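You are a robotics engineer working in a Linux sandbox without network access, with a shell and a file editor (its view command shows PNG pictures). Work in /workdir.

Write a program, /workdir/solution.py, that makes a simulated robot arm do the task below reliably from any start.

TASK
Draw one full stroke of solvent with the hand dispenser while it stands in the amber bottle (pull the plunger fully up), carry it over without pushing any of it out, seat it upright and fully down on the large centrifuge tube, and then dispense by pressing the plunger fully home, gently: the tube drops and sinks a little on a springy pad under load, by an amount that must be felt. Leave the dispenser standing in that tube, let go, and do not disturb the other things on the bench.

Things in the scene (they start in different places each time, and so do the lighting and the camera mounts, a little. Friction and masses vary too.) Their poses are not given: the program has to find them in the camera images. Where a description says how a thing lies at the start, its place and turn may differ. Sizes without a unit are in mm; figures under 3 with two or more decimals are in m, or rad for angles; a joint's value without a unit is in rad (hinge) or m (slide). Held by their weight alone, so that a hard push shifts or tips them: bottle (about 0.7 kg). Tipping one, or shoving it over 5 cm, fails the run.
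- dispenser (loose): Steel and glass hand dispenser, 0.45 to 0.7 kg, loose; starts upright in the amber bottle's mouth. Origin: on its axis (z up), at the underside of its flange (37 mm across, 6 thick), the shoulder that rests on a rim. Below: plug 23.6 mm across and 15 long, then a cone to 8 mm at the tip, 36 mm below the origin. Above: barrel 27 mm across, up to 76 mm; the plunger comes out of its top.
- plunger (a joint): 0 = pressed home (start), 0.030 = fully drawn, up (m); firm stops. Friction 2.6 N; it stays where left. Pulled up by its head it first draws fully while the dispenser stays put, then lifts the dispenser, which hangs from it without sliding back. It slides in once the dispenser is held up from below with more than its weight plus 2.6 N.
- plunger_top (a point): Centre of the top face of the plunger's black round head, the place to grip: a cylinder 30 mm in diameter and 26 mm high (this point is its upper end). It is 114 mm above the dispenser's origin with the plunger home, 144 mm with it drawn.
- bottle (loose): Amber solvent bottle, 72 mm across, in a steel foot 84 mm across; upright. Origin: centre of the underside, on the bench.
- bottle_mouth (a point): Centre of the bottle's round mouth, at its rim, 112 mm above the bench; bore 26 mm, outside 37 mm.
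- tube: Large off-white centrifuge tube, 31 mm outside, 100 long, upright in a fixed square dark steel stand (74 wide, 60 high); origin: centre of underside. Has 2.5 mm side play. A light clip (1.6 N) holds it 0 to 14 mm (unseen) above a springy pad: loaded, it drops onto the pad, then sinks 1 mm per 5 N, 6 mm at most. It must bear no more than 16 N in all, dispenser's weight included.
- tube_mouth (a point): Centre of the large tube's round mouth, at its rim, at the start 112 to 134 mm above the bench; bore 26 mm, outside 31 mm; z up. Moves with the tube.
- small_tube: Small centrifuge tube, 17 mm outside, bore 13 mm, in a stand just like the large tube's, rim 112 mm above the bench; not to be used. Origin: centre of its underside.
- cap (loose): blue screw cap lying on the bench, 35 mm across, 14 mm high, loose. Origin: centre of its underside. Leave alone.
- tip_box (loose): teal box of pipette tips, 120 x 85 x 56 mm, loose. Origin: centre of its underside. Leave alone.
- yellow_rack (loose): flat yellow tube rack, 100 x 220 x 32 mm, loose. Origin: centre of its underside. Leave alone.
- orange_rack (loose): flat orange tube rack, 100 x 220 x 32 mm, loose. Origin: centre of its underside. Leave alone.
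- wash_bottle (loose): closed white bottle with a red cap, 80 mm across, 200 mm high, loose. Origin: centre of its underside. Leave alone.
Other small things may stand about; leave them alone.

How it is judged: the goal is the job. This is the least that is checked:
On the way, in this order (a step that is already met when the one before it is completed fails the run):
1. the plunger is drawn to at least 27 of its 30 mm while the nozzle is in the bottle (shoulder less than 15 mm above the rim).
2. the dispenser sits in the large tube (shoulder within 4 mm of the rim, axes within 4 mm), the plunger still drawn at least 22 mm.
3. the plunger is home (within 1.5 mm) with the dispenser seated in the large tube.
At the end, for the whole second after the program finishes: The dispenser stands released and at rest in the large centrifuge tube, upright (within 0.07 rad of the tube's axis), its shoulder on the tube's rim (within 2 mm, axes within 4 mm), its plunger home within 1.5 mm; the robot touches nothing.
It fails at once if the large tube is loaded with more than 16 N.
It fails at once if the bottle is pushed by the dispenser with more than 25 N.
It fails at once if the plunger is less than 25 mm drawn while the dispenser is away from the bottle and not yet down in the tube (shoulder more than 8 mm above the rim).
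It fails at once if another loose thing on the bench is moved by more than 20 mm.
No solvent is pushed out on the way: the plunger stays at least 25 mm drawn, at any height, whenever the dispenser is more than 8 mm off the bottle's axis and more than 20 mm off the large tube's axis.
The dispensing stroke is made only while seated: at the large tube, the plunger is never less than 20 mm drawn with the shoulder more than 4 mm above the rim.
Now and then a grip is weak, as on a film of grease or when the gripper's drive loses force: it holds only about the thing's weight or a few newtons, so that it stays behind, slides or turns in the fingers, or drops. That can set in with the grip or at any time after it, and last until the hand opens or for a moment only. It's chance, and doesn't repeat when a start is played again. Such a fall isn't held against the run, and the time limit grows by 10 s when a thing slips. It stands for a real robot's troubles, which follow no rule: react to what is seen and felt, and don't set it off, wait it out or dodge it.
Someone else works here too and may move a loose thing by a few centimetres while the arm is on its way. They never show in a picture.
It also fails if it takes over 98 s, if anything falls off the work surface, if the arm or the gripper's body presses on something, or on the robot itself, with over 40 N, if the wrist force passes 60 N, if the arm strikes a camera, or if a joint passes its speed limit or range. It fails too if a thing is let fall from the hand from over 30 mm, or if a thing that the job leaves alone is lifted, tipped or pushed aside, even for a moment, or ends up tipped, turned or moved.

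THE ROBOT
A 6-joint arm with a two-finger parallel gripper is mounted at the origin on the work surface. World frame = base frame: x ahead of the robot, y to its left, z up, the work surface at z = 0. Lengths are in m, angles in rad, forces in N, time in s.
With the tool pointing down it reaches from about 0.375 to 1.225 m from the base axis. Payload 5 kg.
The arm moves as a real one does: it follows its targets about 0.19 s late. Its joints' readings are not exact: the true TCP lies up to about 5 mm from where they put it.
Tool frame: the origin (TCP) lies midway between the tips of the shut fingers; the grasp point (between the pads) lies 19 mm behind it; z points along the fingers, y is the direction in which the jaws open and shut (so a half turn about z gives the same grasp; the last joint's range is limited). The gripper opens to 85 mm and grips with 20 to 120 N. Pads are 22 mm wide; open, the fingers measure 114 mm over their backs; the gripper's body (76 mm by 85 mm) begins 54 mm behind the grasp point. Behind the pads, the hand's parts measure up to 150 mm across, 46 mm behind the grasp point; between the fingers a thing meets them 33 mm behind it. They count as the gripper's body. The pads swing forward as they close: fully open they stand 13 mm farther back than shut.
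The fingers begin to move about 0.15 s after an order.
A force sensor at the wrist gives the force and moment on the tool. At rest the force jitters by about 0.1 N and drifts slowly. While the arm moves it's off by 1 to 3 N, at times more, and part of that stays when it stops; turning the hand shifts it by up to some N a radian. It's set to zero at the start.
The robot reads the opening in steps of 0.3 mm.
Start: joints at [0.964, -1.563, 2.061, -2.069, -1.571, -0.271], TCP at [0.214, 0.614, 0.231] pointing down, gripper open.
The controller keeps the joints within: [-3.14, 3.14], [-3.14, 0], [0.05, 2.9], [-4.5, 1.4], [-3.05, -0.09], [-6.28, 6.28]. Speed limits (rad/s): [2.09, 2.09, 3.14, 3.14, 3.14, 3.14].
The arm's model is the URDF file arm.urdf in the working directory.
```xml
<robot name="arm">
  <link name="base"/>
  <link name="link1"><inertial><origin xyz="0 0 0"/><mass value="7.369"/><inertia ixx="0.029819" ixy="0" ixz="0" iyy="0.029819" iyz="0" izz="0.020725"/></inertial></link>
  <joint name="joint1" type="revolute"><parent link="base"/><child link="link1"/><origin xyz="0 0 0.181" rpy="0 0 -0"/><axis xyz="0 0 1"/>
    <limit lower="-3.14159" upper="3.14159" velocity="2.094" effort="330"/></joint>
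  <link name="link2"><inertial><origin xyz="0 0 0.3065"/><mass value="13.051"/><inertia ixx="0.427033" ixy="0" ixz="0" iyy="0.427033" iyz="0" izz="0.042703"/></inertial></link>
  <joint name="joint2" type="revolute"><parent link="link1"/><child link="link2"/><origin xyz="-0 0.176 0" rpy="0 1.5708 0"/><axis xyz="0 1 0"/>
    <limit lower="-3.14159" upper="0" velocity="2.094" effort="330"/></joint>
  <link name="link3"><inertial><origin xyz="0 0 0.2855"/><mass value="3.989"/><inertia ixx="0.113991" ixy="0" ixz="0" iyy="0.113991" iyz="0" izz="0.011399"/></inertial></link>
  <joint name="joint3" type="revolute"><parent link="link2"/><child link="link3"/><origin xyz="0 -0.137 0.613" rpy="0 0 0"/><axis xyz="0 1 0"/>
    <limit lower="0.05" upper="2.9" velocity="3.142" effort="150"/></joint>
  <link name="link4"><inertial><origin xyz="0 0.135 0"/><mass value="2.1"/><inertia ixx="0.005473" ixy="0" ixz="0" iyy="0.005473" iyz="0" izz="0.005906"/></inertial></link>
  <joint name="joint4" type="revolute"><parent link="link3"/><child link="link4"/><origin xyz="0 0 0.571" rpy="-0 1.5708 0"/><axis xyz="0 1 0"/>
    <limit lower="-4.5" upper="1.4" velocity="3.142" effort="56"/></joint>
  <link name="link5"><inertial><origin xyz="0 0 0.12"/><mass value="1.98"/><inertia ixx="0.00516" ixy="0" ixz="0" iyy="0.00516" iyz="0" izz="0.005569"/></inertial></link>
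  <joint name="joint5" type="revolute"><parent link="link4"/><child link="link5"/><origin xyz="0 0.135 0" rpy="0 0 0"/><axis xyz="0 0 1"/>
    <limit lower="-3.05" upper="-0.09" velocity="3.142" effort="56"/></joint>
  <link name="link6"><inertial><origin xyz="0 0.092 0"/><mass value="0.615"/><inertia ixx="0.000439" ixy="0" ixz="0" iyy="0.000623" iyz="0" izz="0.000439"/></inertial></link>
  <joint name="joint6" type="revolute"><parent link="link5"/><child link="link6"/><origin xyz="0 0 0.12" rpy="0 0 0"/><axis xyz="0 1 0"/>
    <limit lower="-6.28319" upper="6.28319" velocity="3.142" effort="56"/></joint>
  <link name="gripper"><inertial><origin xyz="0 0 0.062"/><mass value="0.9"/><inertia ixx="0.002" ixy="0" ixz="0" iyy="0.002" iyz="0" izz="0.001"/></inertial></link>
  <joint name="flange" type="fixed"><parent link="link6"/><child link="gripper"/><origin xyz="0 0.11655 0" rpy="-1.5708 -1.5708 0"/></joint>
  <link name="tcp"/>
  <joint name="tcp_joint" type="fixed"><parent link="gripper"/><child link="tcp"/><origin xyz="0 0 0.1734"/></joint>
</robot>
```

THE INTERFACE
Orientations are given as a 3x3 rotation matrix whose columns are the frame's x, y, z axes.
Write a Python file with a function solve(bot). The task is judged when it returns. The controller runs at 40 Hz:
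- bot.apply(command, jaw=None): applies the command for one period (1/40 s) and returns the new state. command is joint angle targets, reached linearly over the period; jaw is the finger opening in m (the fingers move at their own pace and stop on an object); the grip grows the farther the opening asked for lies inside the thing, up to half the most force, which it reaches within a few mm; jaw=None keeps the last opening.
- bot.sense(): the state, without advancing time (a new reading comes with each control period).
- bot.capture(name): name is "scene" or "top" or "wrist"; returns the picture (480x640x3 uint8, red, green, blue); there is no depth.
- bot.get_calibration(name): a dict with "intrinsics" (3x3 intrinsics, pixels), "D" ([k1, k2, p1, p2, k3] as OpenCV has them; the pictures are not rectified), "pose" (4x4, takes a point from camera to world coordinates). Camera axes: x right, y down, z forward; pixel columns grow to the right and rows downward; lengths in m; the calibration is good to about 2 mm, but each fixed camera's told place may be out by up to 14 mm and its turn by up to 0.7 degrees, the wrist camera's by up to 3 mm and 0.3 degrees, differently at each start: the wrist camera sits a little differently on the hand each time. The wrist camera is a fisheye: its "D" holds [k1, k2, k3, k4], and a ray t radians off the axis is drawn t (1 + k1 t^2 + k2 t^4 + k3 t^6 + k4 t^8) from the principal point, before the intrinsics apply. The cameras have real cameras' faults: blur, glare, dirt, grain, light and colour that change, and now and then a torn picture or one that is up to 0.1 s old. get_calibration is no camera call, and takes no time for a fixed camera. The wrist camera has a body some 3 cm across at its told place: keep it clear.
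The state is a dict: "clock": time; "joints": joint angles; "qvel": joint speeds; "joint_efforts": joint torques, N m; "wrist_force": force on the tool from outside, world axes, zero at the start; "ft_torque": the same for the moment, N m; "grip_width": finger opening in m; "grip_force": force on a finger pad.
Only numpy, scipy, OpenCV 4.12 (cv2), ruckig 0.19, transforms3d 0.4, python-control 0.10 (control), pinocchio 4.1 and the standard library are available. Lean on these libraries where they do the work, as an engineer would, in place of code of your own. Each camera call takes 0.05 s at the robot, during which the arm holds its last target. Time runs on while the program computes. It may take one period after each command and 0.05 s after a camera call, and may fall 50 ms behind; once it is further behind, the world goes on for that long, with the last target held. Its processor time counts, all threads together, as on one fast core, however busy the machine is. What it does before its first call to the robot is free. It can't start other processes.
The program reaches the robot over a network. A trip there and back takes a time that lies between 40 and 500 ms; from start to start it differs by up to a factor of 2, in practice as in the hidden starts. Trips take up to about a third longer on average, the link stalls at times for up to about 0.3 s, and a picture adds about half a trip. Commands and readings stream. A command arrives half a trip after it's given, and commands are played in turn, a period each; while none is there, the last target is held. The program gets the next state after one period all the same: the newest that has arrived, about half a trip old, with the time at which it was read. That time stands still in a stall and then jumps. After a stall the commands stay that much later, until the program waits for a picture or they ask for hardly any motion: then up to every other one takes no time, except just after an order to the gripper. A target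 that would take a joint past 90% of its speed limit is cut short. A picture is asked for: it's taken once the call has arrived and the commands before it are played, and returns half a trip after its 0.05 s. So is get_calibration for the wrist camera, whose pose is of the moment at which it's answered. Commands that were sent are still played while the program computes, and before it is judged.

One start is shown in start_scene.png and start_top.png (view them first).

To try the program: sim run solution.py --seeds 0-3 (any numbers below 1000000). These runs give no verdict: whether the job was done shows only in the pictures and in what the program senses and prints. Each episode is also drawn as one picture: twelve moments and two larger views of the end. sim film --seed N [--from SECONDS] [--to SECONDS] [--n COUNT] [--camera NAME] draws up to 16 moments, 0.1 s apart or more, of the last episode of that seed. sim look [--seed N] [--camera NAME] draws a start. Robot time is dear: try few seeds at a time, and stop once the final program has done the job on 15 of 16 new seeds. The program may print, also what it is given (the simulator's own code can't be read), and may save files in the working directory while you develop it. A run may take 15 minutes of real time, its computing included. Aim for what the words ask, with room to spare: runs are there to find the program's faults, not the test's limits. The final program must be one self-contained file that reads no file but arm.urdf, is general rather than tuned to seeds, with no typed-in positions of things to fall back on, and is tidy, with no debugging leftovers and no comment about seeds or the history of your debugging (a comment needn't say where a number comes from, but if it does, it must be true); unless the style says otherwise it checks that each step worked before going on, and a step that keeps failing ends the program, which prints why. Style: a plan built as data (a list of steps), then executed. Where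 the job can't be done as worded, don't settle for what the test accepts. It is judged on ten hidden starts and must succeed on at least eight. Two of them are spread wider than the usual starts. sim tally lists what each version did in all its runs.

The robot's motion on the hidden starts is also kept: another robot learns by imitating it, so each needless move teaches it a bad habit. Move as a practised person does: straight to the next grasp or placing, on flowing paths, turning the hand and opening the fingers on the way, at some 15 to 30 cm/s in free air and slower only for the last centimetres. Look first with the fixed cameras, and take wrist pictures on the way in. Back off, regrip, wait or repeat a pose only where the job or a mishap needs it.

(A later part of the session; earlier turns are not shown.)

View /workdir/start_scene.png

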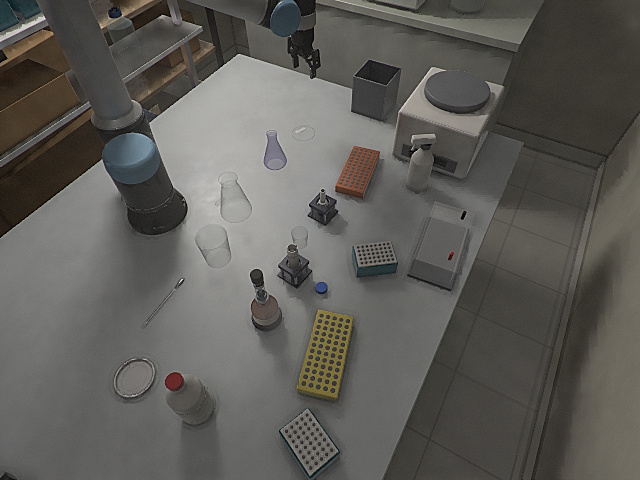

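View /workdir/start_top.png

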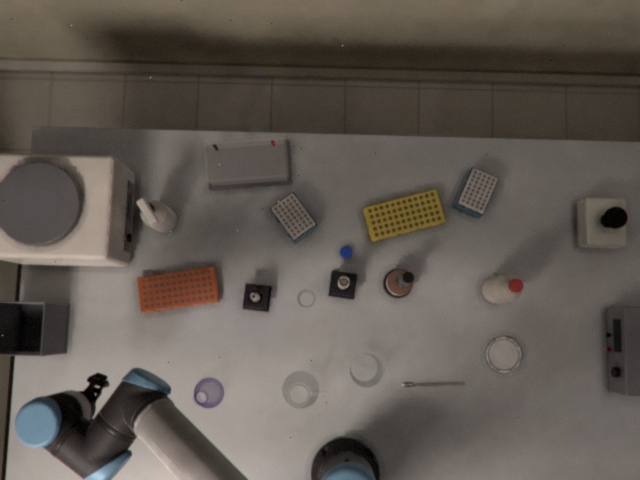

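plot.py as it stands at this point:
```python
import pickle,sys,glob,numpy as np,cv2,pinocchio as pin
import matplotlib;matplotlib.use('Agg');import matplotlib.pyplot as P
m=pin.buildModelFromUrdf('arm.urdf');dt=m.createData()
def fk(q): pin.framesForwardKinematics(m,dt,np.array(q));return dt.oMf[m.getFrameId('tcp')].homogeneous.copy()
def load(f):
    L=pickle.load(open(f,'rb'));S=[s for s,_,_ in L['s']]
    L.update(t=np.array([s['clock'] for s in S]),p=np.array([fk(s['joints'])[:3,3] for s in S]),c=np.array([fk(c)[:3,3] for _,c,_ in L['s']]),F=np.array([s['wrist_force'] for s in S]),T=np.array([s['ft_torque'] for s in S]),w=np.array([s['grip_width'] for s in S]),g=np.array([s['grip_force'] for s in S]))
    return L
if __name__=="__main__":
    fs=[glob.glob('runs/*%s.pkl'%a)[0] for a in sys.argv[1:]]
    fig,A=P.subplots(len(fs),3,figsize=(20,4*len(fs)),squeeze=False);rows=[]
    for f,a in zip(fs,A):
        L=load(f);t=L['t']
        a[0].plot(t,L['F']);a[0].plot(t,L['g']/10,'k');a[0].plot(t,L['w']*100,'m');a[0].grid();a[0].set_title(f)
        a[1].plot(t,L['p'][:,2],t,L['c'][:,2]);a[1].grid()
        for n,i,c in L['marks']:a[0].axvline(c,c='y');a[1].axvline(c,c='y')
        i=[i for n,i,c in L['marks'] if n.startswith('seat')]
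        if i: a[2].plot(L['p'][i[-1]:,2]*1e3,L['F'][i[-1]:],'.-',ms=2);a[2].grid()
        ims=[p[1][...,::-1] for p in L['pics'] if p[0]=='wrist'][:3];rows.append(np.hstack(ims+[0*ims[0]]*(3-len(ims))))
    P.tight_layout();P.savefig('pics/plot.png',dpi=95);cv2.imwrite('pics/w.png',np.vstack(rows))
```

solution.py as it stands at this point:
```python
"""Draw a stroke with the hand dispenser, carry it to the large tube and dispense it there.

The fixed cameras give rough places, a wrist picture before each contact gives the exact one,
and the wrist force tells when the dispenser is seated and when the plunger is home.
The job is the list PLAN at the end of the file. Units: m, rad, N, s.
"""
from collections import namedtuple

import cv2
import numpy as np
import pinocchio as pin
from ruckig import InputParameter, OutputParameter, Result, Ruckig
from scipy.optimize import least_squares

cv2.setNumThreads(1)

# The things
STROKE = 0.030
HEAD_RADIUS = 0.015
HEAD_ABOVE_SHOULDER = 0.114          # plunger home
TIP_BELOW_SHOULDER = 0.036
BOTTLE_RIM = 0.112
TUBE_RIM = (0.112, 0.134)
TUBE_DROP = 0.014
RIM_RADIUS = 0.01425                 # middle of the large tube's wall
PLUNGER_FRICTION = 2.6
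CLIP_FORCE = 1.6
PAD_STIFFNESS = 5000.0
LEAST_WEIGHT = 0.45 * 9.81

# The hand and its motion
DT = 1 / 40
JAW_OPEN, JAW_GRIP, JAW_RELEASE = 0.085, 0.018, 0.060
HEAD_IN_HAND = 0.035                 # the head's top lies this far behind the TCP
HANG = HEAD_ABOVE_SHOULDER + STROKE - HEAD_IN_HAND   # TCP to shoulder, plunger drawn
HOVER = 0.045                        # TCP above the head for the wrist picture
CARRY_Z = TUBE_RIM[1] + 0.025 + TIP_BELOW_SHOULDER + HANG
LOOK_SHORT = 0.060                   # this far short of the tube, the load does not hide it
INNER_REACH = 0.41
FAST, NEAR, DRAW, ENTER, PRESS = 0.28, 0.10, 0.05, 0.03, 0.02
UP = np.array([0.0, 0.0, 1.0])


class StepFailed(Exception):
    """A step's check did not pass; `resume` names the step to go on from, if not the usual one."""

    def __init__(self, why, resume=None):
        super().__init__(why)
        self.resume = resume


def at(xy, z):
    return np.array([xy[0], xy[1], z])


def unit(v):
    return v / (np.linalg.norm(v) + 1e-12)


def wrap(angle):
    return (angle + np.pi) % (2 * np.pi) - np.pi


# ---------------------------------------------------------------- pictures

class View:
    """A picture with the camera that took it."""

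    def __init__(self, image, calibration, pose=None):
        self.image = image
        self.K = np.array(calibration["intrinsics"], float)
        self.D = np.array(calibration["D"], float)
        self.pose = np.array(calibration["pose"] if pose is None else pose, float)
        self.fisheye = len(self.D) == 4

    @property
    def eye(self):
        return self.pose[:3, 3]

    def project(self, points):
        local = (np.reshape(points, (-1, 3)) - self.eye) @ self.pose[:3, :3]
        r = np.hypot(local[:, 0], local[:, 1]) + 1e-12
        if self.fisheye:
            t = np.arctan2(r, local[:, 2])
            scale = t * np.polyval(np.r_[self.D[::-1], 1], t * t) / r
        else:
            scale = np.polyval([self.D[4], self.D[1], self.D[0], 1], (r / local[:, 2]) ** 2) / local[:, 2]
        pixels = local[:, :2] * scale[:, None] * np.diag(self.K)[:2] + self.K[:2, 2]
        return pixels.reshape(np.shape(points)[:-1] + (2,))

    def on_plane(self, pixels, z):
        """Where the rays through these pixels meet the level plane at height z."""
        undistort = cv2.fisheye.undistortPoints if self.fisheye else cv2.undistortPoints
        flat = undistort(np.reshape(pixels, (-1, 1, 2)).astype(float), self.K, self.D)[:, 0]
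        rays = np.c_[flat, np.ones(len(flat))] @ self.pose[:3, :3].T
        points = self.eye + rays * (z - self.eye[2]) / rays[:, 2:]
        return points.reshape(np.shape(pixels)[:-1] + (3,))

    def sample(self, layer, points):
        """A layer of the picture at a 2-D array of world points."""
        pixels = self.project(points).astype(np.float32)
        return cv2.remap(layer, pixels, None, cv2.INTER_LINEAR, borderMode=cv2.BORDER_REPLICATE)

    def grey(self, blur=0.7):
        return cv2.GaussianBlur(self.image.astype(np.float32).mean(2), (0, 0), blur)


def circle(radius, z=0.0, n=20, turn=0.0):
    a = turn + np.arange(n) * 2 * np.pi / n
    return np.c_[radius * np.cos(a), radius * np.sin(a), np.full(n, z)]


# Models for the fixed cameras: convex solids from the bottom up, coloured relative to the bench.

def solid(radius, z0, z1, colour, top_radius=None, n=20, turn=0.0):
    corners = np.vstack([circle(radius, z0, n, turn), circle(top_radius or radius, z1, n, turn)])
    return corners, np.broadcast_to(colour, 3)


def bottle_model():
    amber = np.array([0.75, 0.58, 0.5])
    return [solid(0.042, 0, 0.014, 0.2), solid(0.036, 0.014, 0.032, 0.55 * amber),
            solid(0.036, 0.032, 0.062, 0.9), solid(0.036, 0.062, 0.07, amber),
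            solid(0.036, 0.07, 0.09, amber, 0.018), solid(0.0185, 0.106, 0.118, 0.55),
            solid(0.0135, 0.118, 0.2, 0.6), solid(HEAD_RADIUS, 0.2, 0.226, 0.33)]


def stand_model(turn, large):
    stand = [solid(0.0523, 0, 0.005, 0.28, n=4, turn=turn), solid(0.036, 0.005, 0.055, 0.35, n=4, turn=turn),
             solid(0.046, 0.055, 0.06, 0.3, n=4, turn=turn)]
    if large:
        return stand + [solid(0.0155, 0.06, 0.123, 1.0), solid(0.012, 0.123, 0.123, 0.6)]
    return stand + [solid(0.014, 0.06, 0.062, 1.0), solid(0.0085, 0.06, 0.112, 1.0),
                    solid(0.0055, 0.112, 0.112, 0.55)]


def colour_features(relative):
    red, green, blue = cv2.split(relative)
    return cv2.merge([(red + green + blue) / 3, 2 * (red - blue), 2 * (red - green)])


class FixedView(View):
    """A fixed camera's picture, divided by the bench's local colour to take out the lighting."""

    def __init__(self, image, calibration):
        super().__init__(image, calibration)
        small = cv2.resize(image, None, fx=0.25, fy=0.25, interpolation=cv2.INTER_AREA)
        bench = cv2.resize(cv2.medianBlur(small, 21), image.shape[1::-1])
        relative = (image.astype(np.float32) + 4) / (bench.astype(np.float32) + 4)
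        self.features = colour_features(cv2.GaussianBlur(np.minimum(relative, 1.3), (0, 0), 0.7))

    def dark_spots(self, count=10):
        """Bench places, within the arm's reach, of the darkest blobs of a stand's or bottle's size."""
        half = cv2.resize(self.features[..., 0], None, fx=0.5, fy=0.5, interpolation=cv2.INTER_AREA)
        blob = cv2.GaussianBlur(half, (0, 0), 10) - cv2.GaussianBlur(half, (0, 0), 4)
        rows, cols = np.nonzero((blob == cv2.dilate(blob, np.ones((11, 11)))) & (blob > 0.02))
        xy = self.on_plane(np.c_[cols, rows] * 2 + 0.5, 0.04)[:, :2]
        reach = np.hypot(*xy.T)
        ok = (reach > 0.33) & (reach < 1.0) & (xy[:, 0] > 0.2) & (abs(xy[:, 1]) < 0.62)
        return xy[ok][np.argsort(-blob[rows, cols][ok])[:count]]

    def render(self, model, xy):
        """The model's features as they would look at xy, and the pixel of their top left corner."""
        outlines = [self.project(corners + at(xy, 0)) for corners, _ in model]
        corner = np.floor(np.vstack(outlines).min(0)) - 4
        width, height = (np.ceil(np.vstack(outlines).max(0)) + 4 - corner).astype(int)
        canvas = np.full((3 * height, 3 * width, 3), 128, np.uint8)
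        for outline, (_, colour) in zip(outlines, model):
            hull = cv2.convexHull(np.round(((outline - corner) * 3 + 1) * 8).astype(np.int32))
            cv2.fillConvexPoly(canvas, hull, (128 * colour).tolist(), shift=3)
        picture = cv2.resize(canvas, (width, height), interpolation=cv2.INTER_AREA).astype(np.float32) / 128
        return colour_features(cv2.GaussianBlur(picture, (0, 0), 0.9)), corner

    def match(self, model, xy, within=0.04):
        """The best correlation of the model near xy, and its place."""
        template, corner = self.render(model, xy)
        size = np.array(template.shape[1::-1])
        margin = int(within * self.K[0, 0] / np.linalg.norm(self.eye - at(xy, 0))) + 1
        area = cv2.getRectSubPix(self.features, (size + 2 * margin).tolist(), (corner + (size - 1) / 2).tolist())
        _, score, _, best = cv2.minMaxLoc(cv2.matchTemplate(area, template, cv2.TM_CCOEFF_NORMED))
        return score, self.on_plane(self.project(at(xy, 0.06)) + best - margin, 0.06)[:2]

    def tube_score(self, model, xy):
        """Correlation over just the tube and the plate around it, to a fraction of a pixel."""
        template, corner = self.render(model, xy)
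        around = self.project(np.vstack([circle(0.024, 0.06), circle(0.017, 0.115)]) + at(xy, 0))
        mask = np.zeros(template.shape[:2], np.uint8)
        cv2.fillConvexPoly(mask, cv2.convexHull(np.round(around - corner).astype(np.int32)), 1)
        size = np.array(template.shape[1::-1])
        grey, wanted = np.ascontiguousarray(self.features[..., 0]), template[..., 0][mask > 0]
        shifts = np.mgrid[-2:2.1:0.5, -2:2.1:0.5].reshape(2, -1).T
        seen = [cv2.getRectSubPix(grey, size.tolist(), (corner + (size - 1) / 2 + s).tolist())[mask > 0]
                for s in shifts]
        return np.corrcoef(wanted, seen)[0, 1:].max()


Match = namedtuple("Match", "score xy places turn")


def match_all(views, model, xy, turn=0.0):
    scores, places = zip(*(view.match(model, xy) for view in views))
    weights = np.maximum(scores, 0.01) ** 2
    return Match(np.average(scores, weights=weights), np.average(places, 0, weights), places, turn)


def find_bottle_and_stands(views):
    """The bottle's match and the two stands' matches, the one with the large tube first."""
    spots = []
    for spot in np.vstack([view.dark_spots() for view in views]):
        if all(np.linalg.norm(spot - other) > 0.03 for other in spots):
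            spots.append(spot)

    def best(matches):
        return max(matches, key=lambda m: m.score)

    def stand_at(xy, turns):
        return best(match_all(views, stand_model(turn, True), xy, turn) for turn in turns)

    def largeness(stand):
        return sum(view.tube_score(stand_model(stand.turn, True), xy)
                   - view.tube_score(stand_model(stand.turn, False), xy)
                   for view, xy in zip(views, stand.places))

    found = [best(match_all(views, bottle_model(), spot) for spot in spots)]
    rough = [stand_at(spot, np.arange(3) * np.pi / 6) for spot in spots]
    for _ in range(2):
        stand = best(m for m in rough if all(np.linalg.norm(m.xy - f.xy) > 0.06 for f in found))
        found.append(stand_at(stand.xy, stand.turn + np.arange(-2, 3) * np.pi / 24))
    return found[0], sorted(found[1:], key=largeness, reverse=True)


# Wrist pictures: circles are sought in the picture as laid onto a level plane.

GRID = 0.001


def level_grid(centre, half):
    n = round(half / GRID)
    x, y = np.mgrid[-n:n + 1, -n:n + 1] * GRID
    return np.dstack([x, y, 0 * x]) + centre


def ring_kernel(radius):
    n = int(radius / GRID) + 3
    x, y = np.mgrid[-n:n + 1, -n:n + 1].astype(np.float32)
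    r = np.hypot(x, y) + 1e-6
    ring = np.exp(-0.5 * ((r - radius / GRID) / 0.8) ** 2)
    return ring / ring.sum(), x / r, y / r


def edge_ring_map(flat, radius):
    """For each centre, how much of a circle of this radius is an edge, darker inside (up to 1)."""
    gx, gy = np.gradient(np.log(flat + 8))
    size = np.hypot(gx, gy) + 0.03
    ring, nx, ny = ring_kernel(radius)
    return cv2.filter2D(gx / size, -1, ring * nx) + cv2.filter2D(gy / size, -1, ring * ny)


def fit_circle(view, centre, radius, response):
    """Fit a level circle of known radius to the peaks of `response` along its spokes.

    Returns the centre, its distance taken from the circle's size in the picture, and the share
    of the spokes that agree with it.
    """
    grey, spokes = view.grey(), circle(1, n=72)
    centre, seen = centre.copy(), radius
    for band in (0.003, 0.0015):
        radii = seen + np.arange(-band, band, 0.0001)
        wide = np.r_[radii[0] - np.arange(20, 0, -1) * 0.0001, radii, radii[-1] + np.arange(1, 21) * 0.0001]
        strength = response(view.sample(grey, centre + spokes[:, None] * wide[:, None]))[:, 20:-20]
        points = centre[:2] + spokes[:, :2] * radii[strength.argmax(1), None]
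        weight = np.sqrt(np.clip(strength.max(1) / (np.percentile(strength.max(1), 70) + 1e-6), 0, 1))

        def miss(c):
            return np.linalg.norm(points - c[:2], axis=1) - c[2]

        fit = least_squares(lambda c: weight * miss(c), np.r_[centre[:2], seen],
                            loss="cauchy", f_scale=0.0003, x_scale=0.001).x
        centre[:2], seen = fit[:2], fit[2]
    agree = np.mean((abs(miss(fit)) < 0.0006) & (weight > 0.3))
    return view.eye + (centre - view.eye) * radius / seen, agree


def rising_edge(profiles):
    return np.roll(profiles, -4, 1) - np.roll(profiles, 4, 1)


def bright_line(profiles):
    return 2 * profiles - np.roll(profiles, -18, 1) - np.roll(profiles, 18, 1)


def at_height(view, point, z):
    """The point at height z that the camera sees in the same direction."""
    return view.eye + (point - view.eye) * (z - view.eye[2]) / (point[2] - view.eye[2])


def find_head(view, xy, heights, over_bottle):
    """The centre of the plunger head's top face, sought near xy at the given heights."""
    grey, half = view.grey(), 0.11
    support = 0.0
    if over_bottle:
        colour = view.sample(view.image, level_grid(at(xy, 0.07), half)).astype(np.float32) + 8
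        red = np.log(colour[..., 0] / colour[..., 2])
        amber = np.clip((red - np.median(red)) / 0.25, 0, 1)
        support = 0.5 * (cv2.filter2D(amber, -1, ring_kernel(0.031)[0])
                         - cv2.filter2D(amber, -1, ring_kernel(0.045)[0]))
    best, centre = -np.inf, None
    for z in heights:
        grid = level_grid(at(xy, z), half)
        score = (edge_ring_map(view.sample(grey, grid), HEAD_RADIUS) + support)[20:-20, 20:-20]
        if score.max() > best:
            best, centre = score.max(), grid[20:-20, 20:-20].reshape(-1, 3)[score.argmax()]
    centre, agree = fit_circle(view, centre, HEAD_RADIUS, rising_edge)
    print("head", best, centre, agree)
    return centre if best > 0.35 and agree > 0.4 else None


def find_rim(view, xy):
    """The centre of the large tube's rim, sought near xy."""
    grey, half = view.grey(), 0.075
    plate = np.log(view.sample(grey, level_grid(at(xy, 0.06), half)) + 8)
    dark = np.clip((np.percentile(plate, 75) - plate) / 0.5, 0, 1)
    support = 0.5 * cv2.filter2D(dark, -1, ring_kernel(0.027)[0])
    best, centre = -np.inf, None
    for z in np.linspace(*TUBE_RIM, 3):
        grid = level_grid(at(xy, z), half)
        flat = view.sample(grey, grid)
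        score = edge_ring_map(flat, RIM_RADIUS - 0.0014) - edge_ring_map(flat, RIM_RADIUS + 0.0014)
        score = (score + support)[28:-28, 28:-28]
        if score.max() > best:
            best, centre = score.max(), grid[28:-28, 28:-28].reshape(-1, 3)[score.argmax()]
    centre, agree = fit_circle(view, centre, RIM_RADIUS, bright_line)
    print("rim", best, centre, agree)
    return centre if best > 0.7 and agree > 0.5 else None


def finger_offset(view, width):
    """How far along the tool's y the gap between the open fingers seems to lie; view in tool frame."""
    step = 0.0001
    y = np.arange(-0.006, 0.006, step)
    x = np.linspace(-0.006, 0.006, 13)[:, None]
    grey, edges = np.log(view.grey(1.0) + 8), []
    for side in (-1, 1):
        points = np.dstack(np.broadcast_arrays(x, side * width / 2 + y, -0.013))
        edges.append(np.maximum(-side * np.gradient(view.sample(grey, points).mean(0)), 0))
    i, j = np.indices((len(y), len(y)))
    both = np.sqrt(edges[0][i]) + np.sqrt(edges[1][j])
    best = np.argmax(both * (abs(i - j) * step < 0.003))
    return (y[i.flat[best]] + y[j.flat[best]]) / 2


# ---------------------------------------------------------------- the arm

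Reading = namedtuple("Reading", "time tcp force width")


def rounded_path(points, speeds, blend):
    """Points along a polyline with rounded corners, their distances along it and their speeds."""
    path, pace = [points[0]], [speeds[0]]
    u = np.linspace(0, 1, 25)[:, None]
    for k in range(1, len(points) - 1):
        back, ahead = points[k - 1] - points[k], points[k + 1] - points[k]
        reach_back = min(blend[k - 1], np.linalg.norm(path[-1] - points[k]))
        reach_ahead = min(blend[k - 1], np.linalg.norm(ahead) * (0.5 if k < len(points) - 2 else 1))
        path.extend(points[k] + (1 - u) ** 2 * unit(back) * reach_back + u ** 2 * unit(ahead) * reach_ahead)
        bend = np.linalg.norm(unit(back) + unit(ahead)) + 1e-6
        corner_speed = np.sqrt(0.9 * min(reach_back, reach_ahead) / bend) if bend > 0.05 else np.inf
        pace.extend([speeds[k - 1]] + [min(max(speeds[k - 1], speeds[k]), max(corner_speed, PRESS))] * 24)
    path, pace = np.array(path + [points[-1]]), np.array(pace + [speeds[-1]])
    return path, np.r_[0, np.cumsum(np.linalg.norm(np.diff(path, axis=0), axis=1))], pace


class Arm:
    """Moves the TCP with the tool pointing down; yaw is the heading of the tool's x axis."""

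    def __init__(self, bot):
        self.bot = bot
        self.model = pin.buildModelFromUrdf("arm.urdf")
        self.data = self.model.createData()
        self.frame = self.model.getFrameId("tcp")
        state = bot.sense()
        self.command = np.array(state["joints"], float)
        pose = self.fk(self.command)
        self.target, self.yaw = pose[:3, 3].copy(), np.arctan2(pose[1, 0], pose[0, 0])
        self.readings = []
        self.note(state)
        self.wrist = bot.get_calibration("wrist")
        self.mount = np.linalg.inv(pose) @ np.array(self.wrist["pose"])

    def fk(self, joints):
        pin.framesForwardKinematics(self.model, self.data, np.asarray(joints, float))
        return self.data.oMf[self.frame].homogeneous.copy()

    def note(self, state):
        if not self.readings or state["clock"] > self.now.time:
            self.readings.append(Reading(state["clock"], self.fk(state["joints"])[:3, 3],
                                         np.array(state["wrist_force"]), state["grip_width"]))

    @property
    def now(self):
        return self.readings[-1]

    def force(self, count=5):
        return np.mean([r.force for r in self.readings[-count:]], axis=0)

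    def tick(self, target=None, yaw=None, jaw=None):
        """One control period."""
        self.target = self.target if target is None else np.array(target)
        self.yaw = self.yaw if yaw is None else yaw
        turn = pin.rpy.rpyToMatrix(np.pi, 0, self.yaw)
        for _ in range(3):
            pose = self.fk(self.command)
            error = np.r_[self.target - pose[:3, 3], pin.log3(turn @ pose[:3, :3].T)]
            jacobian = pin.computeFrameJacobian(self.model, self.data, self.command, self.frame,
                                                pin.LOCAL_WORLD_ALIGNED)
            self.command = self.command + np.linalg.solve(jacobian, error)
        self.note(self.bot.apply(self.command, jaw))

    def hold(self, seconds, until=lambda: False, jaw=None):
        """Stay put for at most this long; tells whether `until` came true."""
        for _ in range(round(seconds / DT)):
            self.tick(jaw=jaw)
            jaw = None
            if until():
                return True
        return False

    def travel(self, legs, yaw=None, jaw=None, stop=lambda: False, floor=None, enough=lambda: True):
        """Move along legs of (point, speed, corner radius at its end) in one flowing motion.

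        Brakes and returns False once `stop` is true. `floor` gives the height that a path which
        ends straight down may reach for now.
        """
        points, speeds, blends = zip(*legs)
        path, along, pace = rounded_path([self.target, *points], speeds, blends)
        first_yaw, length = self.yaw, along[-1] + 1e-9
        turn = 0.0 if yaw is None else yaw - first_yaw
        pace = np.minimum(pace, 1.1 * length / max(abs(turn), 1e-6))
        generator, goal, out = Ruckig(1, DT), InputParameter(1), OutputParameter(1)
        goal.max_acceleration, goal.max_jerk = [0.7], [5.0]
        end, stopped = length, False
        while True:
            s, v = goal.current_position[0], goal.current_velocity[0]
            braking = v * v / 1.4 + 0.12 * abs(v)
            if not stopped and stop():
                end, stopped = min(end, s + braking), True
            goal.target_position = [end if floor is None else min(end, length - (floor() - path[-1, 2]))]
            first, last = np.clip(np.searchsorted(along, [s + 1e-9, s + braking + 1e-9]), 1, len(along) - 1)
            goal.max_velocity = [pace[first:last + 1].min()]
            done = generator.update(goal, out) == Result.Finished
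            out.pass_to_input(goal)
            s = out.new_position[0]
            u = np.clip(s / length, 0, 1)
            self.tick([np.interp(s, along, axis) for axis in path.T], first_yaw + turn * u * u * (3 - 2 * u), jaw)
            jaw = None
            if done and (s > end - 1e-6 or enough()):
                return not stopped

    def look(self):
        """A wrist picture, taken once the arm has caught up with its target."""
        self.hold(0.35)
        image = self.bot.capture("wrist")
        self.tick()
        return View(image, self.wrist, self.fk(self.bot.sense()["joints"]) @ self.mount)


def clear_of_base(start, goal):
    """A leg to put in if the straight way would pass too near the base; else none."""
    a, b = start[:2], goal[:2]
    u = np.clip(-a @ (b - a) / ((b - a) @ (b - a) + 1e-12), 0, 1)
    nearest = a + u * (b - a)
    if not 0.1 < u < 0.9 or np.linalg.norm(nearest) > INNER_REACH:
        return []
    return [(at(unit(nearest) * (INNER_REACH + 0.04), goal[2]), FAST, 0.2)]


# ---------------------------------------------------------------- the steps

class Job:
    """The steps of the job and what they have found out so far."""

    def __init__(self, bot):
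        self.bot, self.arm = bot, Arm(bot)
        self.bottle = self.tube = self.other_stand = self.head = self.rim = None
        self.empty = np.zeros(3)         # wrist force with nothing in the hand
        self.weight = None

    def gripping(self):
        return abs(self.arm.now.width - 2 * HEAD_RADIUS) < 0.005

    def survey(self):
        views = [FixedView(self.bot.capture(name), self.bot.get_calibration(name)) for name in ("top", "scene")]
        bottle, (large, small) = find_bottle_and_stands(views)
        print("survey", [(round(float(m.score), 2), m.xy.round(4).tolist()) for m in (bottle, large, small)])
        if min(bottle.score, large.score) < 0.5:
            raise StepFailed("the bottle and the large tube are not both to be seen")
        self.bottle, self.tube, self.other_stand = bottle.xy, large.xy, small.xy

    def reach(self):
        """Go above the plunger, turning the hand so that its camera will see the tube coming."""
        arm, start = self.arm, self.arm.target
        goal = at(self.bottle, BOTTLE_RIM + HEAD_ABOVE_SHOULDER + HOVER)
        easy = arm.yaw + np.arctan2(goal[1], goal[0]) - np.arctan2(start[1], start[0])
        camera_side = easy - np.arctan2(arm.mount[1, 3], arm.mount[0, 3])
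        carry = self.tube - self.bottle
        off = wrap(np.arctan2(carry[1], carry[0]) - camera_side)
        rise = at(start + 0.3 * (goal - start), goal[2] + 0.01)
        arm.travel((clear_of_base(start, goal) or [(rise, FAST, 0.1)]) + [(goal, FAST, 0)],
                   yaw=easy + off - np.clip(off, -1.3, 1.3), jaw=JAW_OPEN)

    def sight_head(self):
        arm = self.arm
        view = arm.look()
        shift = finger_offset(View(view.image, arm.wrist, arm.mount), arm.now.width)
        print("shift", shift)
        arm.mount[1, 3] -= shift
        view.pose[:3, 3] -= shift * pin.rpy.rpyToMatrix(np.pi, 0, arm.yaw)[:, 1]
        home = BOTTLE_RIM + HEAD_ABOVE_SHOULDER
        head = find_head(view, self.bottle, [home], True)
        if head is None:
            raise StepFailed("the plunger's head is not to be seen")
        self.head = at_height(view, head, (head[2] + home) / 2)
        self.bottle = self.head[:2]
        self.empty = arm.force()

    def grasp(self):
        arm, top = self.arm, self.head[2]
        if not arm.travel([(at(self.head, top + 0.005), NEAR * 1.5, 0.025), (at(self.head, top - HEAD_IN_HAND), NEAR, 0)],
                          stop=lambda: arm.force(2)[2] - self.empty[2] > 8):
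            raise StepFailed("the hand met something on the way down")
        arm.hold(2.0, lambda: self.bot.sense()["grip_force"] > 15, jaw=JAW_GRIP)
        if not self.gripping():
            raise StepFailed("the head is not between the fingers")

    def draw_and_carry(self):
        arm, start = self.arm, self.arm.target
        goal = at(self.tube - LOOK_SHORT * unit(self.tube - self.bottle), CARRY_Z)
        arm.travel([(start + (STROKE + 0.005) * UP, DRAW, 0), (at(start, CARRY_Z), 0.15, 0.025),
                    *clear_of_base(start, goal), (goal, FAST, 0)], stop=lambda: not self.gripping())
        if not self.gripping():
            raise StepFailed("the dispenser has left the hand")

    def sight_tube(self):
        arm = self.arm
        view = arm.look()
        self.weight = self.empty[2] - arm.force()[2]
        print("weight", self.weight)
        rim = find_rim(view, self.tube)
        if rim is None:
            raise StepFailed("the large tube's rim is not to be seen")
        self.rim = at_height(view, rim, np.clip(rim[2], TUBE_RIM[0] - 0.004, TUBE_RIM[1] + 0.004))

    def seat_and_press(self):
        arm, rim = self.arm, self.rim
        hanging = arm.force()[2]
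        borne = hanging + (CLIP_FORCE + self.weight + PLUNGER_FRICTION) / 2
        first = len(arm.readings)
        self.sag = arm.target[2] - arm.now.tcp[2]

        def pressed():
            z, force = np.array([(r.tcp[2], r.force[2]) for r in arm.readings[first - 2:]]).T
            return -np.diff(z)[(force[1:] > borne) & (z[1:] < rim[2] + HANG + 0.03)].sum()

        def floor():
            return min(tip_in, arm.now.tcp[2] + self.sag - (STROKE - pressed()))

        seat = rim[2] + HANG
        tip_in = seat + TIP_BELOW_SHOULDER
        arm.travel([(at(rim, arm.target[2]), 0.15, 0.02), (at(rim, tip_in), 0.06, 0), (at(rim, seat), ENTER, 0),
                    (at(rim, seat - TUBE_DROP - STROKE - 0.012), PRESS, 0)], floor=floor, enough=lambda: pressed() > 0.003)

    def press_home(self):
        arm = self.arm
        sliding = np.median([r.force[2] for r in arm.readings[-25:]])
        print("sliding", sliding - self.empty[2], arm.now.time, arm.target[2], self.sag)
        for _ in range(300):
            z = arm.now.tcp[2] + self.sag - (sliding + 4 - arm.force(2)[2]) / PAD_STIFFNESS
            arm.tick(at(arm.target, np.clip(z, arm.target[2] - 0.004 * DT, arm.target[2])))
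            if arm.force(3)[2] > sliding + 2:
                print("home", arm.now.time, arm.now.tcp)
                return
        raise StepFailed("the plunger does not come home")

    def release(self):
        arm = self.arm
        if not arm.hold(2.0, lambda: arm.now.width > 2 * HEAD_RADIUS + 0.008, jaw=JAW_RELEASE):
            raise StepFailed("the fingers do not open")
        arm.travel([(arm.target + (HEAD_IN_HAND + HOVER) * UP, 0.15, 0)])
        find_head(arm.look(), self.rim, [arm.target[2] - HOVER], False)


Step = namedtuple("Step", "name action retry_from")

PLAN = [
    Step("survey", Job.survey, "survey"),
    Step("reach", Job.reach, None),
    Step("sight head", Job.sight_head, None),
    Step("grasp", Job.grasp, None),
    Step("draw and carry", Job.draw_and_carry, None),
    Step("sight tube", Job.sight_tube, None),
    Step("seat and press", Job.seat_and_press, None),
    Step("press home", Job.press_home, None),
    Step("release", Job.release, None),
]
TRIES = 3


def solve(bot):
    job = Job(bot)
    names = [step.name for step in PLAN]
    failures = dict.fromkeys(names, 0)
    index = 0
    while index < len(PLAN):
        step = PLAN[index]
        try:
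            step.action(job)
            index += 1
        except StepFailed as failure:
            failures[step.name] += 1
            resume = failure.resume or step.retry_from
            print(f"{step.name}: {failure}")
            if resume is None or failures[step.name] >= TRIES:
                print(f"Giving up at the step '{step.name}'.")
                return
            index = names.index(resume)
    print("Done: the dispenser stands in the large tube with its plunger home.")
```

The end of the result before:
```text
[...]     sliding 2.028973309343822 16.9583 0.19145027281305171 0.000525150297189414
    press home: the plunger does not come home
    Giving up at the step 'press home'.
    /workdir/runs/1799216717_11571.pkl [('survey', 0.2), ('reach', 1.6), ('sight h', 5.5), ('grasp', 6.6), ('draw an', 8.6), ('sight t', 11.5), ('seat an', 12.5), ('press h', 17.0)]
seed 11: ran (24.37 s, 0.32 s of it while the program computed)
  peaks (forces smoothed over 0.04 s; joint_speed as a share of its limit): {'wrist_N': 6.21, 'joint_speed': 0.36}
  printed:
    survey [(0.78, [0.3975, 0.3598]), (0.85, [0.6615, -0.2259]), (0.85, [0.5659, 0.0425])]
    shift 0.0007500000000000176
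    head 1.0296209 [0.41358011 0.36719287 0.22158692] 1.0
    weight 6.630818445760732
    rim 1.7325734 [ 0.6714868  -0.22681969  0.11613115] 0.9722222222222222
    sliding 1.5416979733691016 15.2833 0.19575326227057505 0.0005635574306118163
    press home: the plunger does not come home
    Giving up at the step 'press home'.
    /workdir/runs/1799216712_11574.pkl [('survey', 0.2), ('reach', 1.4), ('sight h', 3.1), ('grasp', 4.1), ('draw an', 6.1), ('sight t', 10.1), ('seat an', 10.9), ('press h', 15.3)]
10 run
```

```bash
cd /workdir; python - <<'E'
from plot import *
fs=sorted(glob.glob('runs/*.pkl'))
fig,A=P.subplots(3,4,figsize=(20,12))
for f,a in zip(fs,A.ravel()):
    L=load(f);M={n:i for n,i,c in L['marks']};i=M['seat and press'];j=M['press home']
    e=L['job'][-1]['empty']
    a.plot(L['p'][i:,2]*1e3,L['F'][i:]-e,'.-',ms=2);a.plot(L['p'][M['draw and carry']:M['sight tube'],2]*1e3,L['F'][M['draw and carry']:M['sight tube'],2]-e[2],'k',lw=.5);a.grid();a.set_title(f[-10:])
    a.axvline(L['job'][-1]['rim'][2]*1e3+109,c='r')
    k=M.get('release',len(L['t']))-1
    print(f,((L['c'][M['grasp']]-L['p'][M['grasp']])*1e3).round(2),((L['c'][i]-L['p'][i])*1e3).round(2),((L['c'][k]-L['p'][k])*1e3).round(2),(L['F'][k]-e).round(1),L['w'][i],L['g'][i:].min().round(), np.diff(L['t'][i:]).max().round(2))
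P.tight_layout();P.savefig('pics/plot.png',dpi=95)
ims=[[p[1][100:340,200:520,::-1] for p in load(f)['pics'] if p[0]=='wrist'][1] for f in fs]
cv2.imwrite('pics/w.png',cv2.resize(np.vstack([np.hstack(ims[i:i+4]) for i in(0,4,8)]),None,fx=1.5,fy=1.5))
E
```

View /workdir/pics/plot.png

View /workdir/pics/w.png

```text
runs/1799216568_8062.pkl [ 0.   -0.02 -0.01] [ 0.38 -0.03  0.58] [-0.32  0.08 -0.37] [0.3 0.6 5.4] 0.028644 61.0 0.17
runs/1799216569_8063.pkl [ 0.03 -0.05 -0.  ] [ 0.28 -0.28  0.64] [-0.2   0.17 -0.39] [-1.   1.4  4.9] 0.028644 0.0 0.45
runs/1799216652_9809.pkl [ 0.01 -0.02 -0.03] [ 0.47 -0.06  0.69] [-0.11 -0.05 -0.18] [-0.4  1.1  1.9] 0.028644 61.0 0.16
runs/1799216652_9811.pkl [ 0.02 -0.04 -0.01] [ 0.3  -0.03  0.48] [-0.16 -0.   -0.31] [0.8 1.1 3.8] 0.028644 61.0 0.11
runs/1799216655_9810.pkl [ 0.02 -0.04 -0.01] [ 0.33 -0.3   0.68] [-0.08  0.02 -0.19] [-0.8  1.   2.9] 0.028644 61.0 0.23
runs/1799216656_9813.pkl [ 0.   -0.04  0.  ] [0.3  0.17 0.52] [-0.13 -0.01 -0.28] [-0.3 -0.4  1.6] 0.028644 61.0 0.12
runs/1799216682_10669.pkl [ 0.02 -0.03  0.01] [0.41 0.06 0.63] [-0.13  0.01 -0.18] [0.3 0.1 1.5] 0.028644 61.0 0.24
runs/1799216683_10672.pkl [ 0.01 -0.02  0.01] [ 0.29 -0.14  0.56] [-0.13  0.06 -0.31] [-0.1  1.7  2.7] 0.028644 61.0 0.26
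runs/1799216688_10837.pkl [ 0.08 -0.12 -0.01] [ 0.32 -0.28  0.66] [-0.12  0.08 -0.18] [-0.2  0.7  1.5] 0.028644 61.0 0.23
runs/1799216689_10886.pkl [-0.   -0.05  0.01] [ 0.3  -0.05  0.5 ] [-0.12  0.08 -0.33] [-0.9 -0.2  2.6] 0.028644 60.0 0.13
runs/1799216712_11574.pkl [ 0.02 -0.01 -0.02] [ 0.3  -0.2   0.57] [-0.16  0.04 -0.34] [-0.9  1.2  1.3] 0.028644 61.0 0.18
runs/1799216717_11571.pkl [ 0.02 -0.12 -0.01] [ 0.31 -0.1   0.54] [-0.24  0.14 -0.38] [ 0.8 -1.6  1.5] 0.028644 61.0 0.14
```

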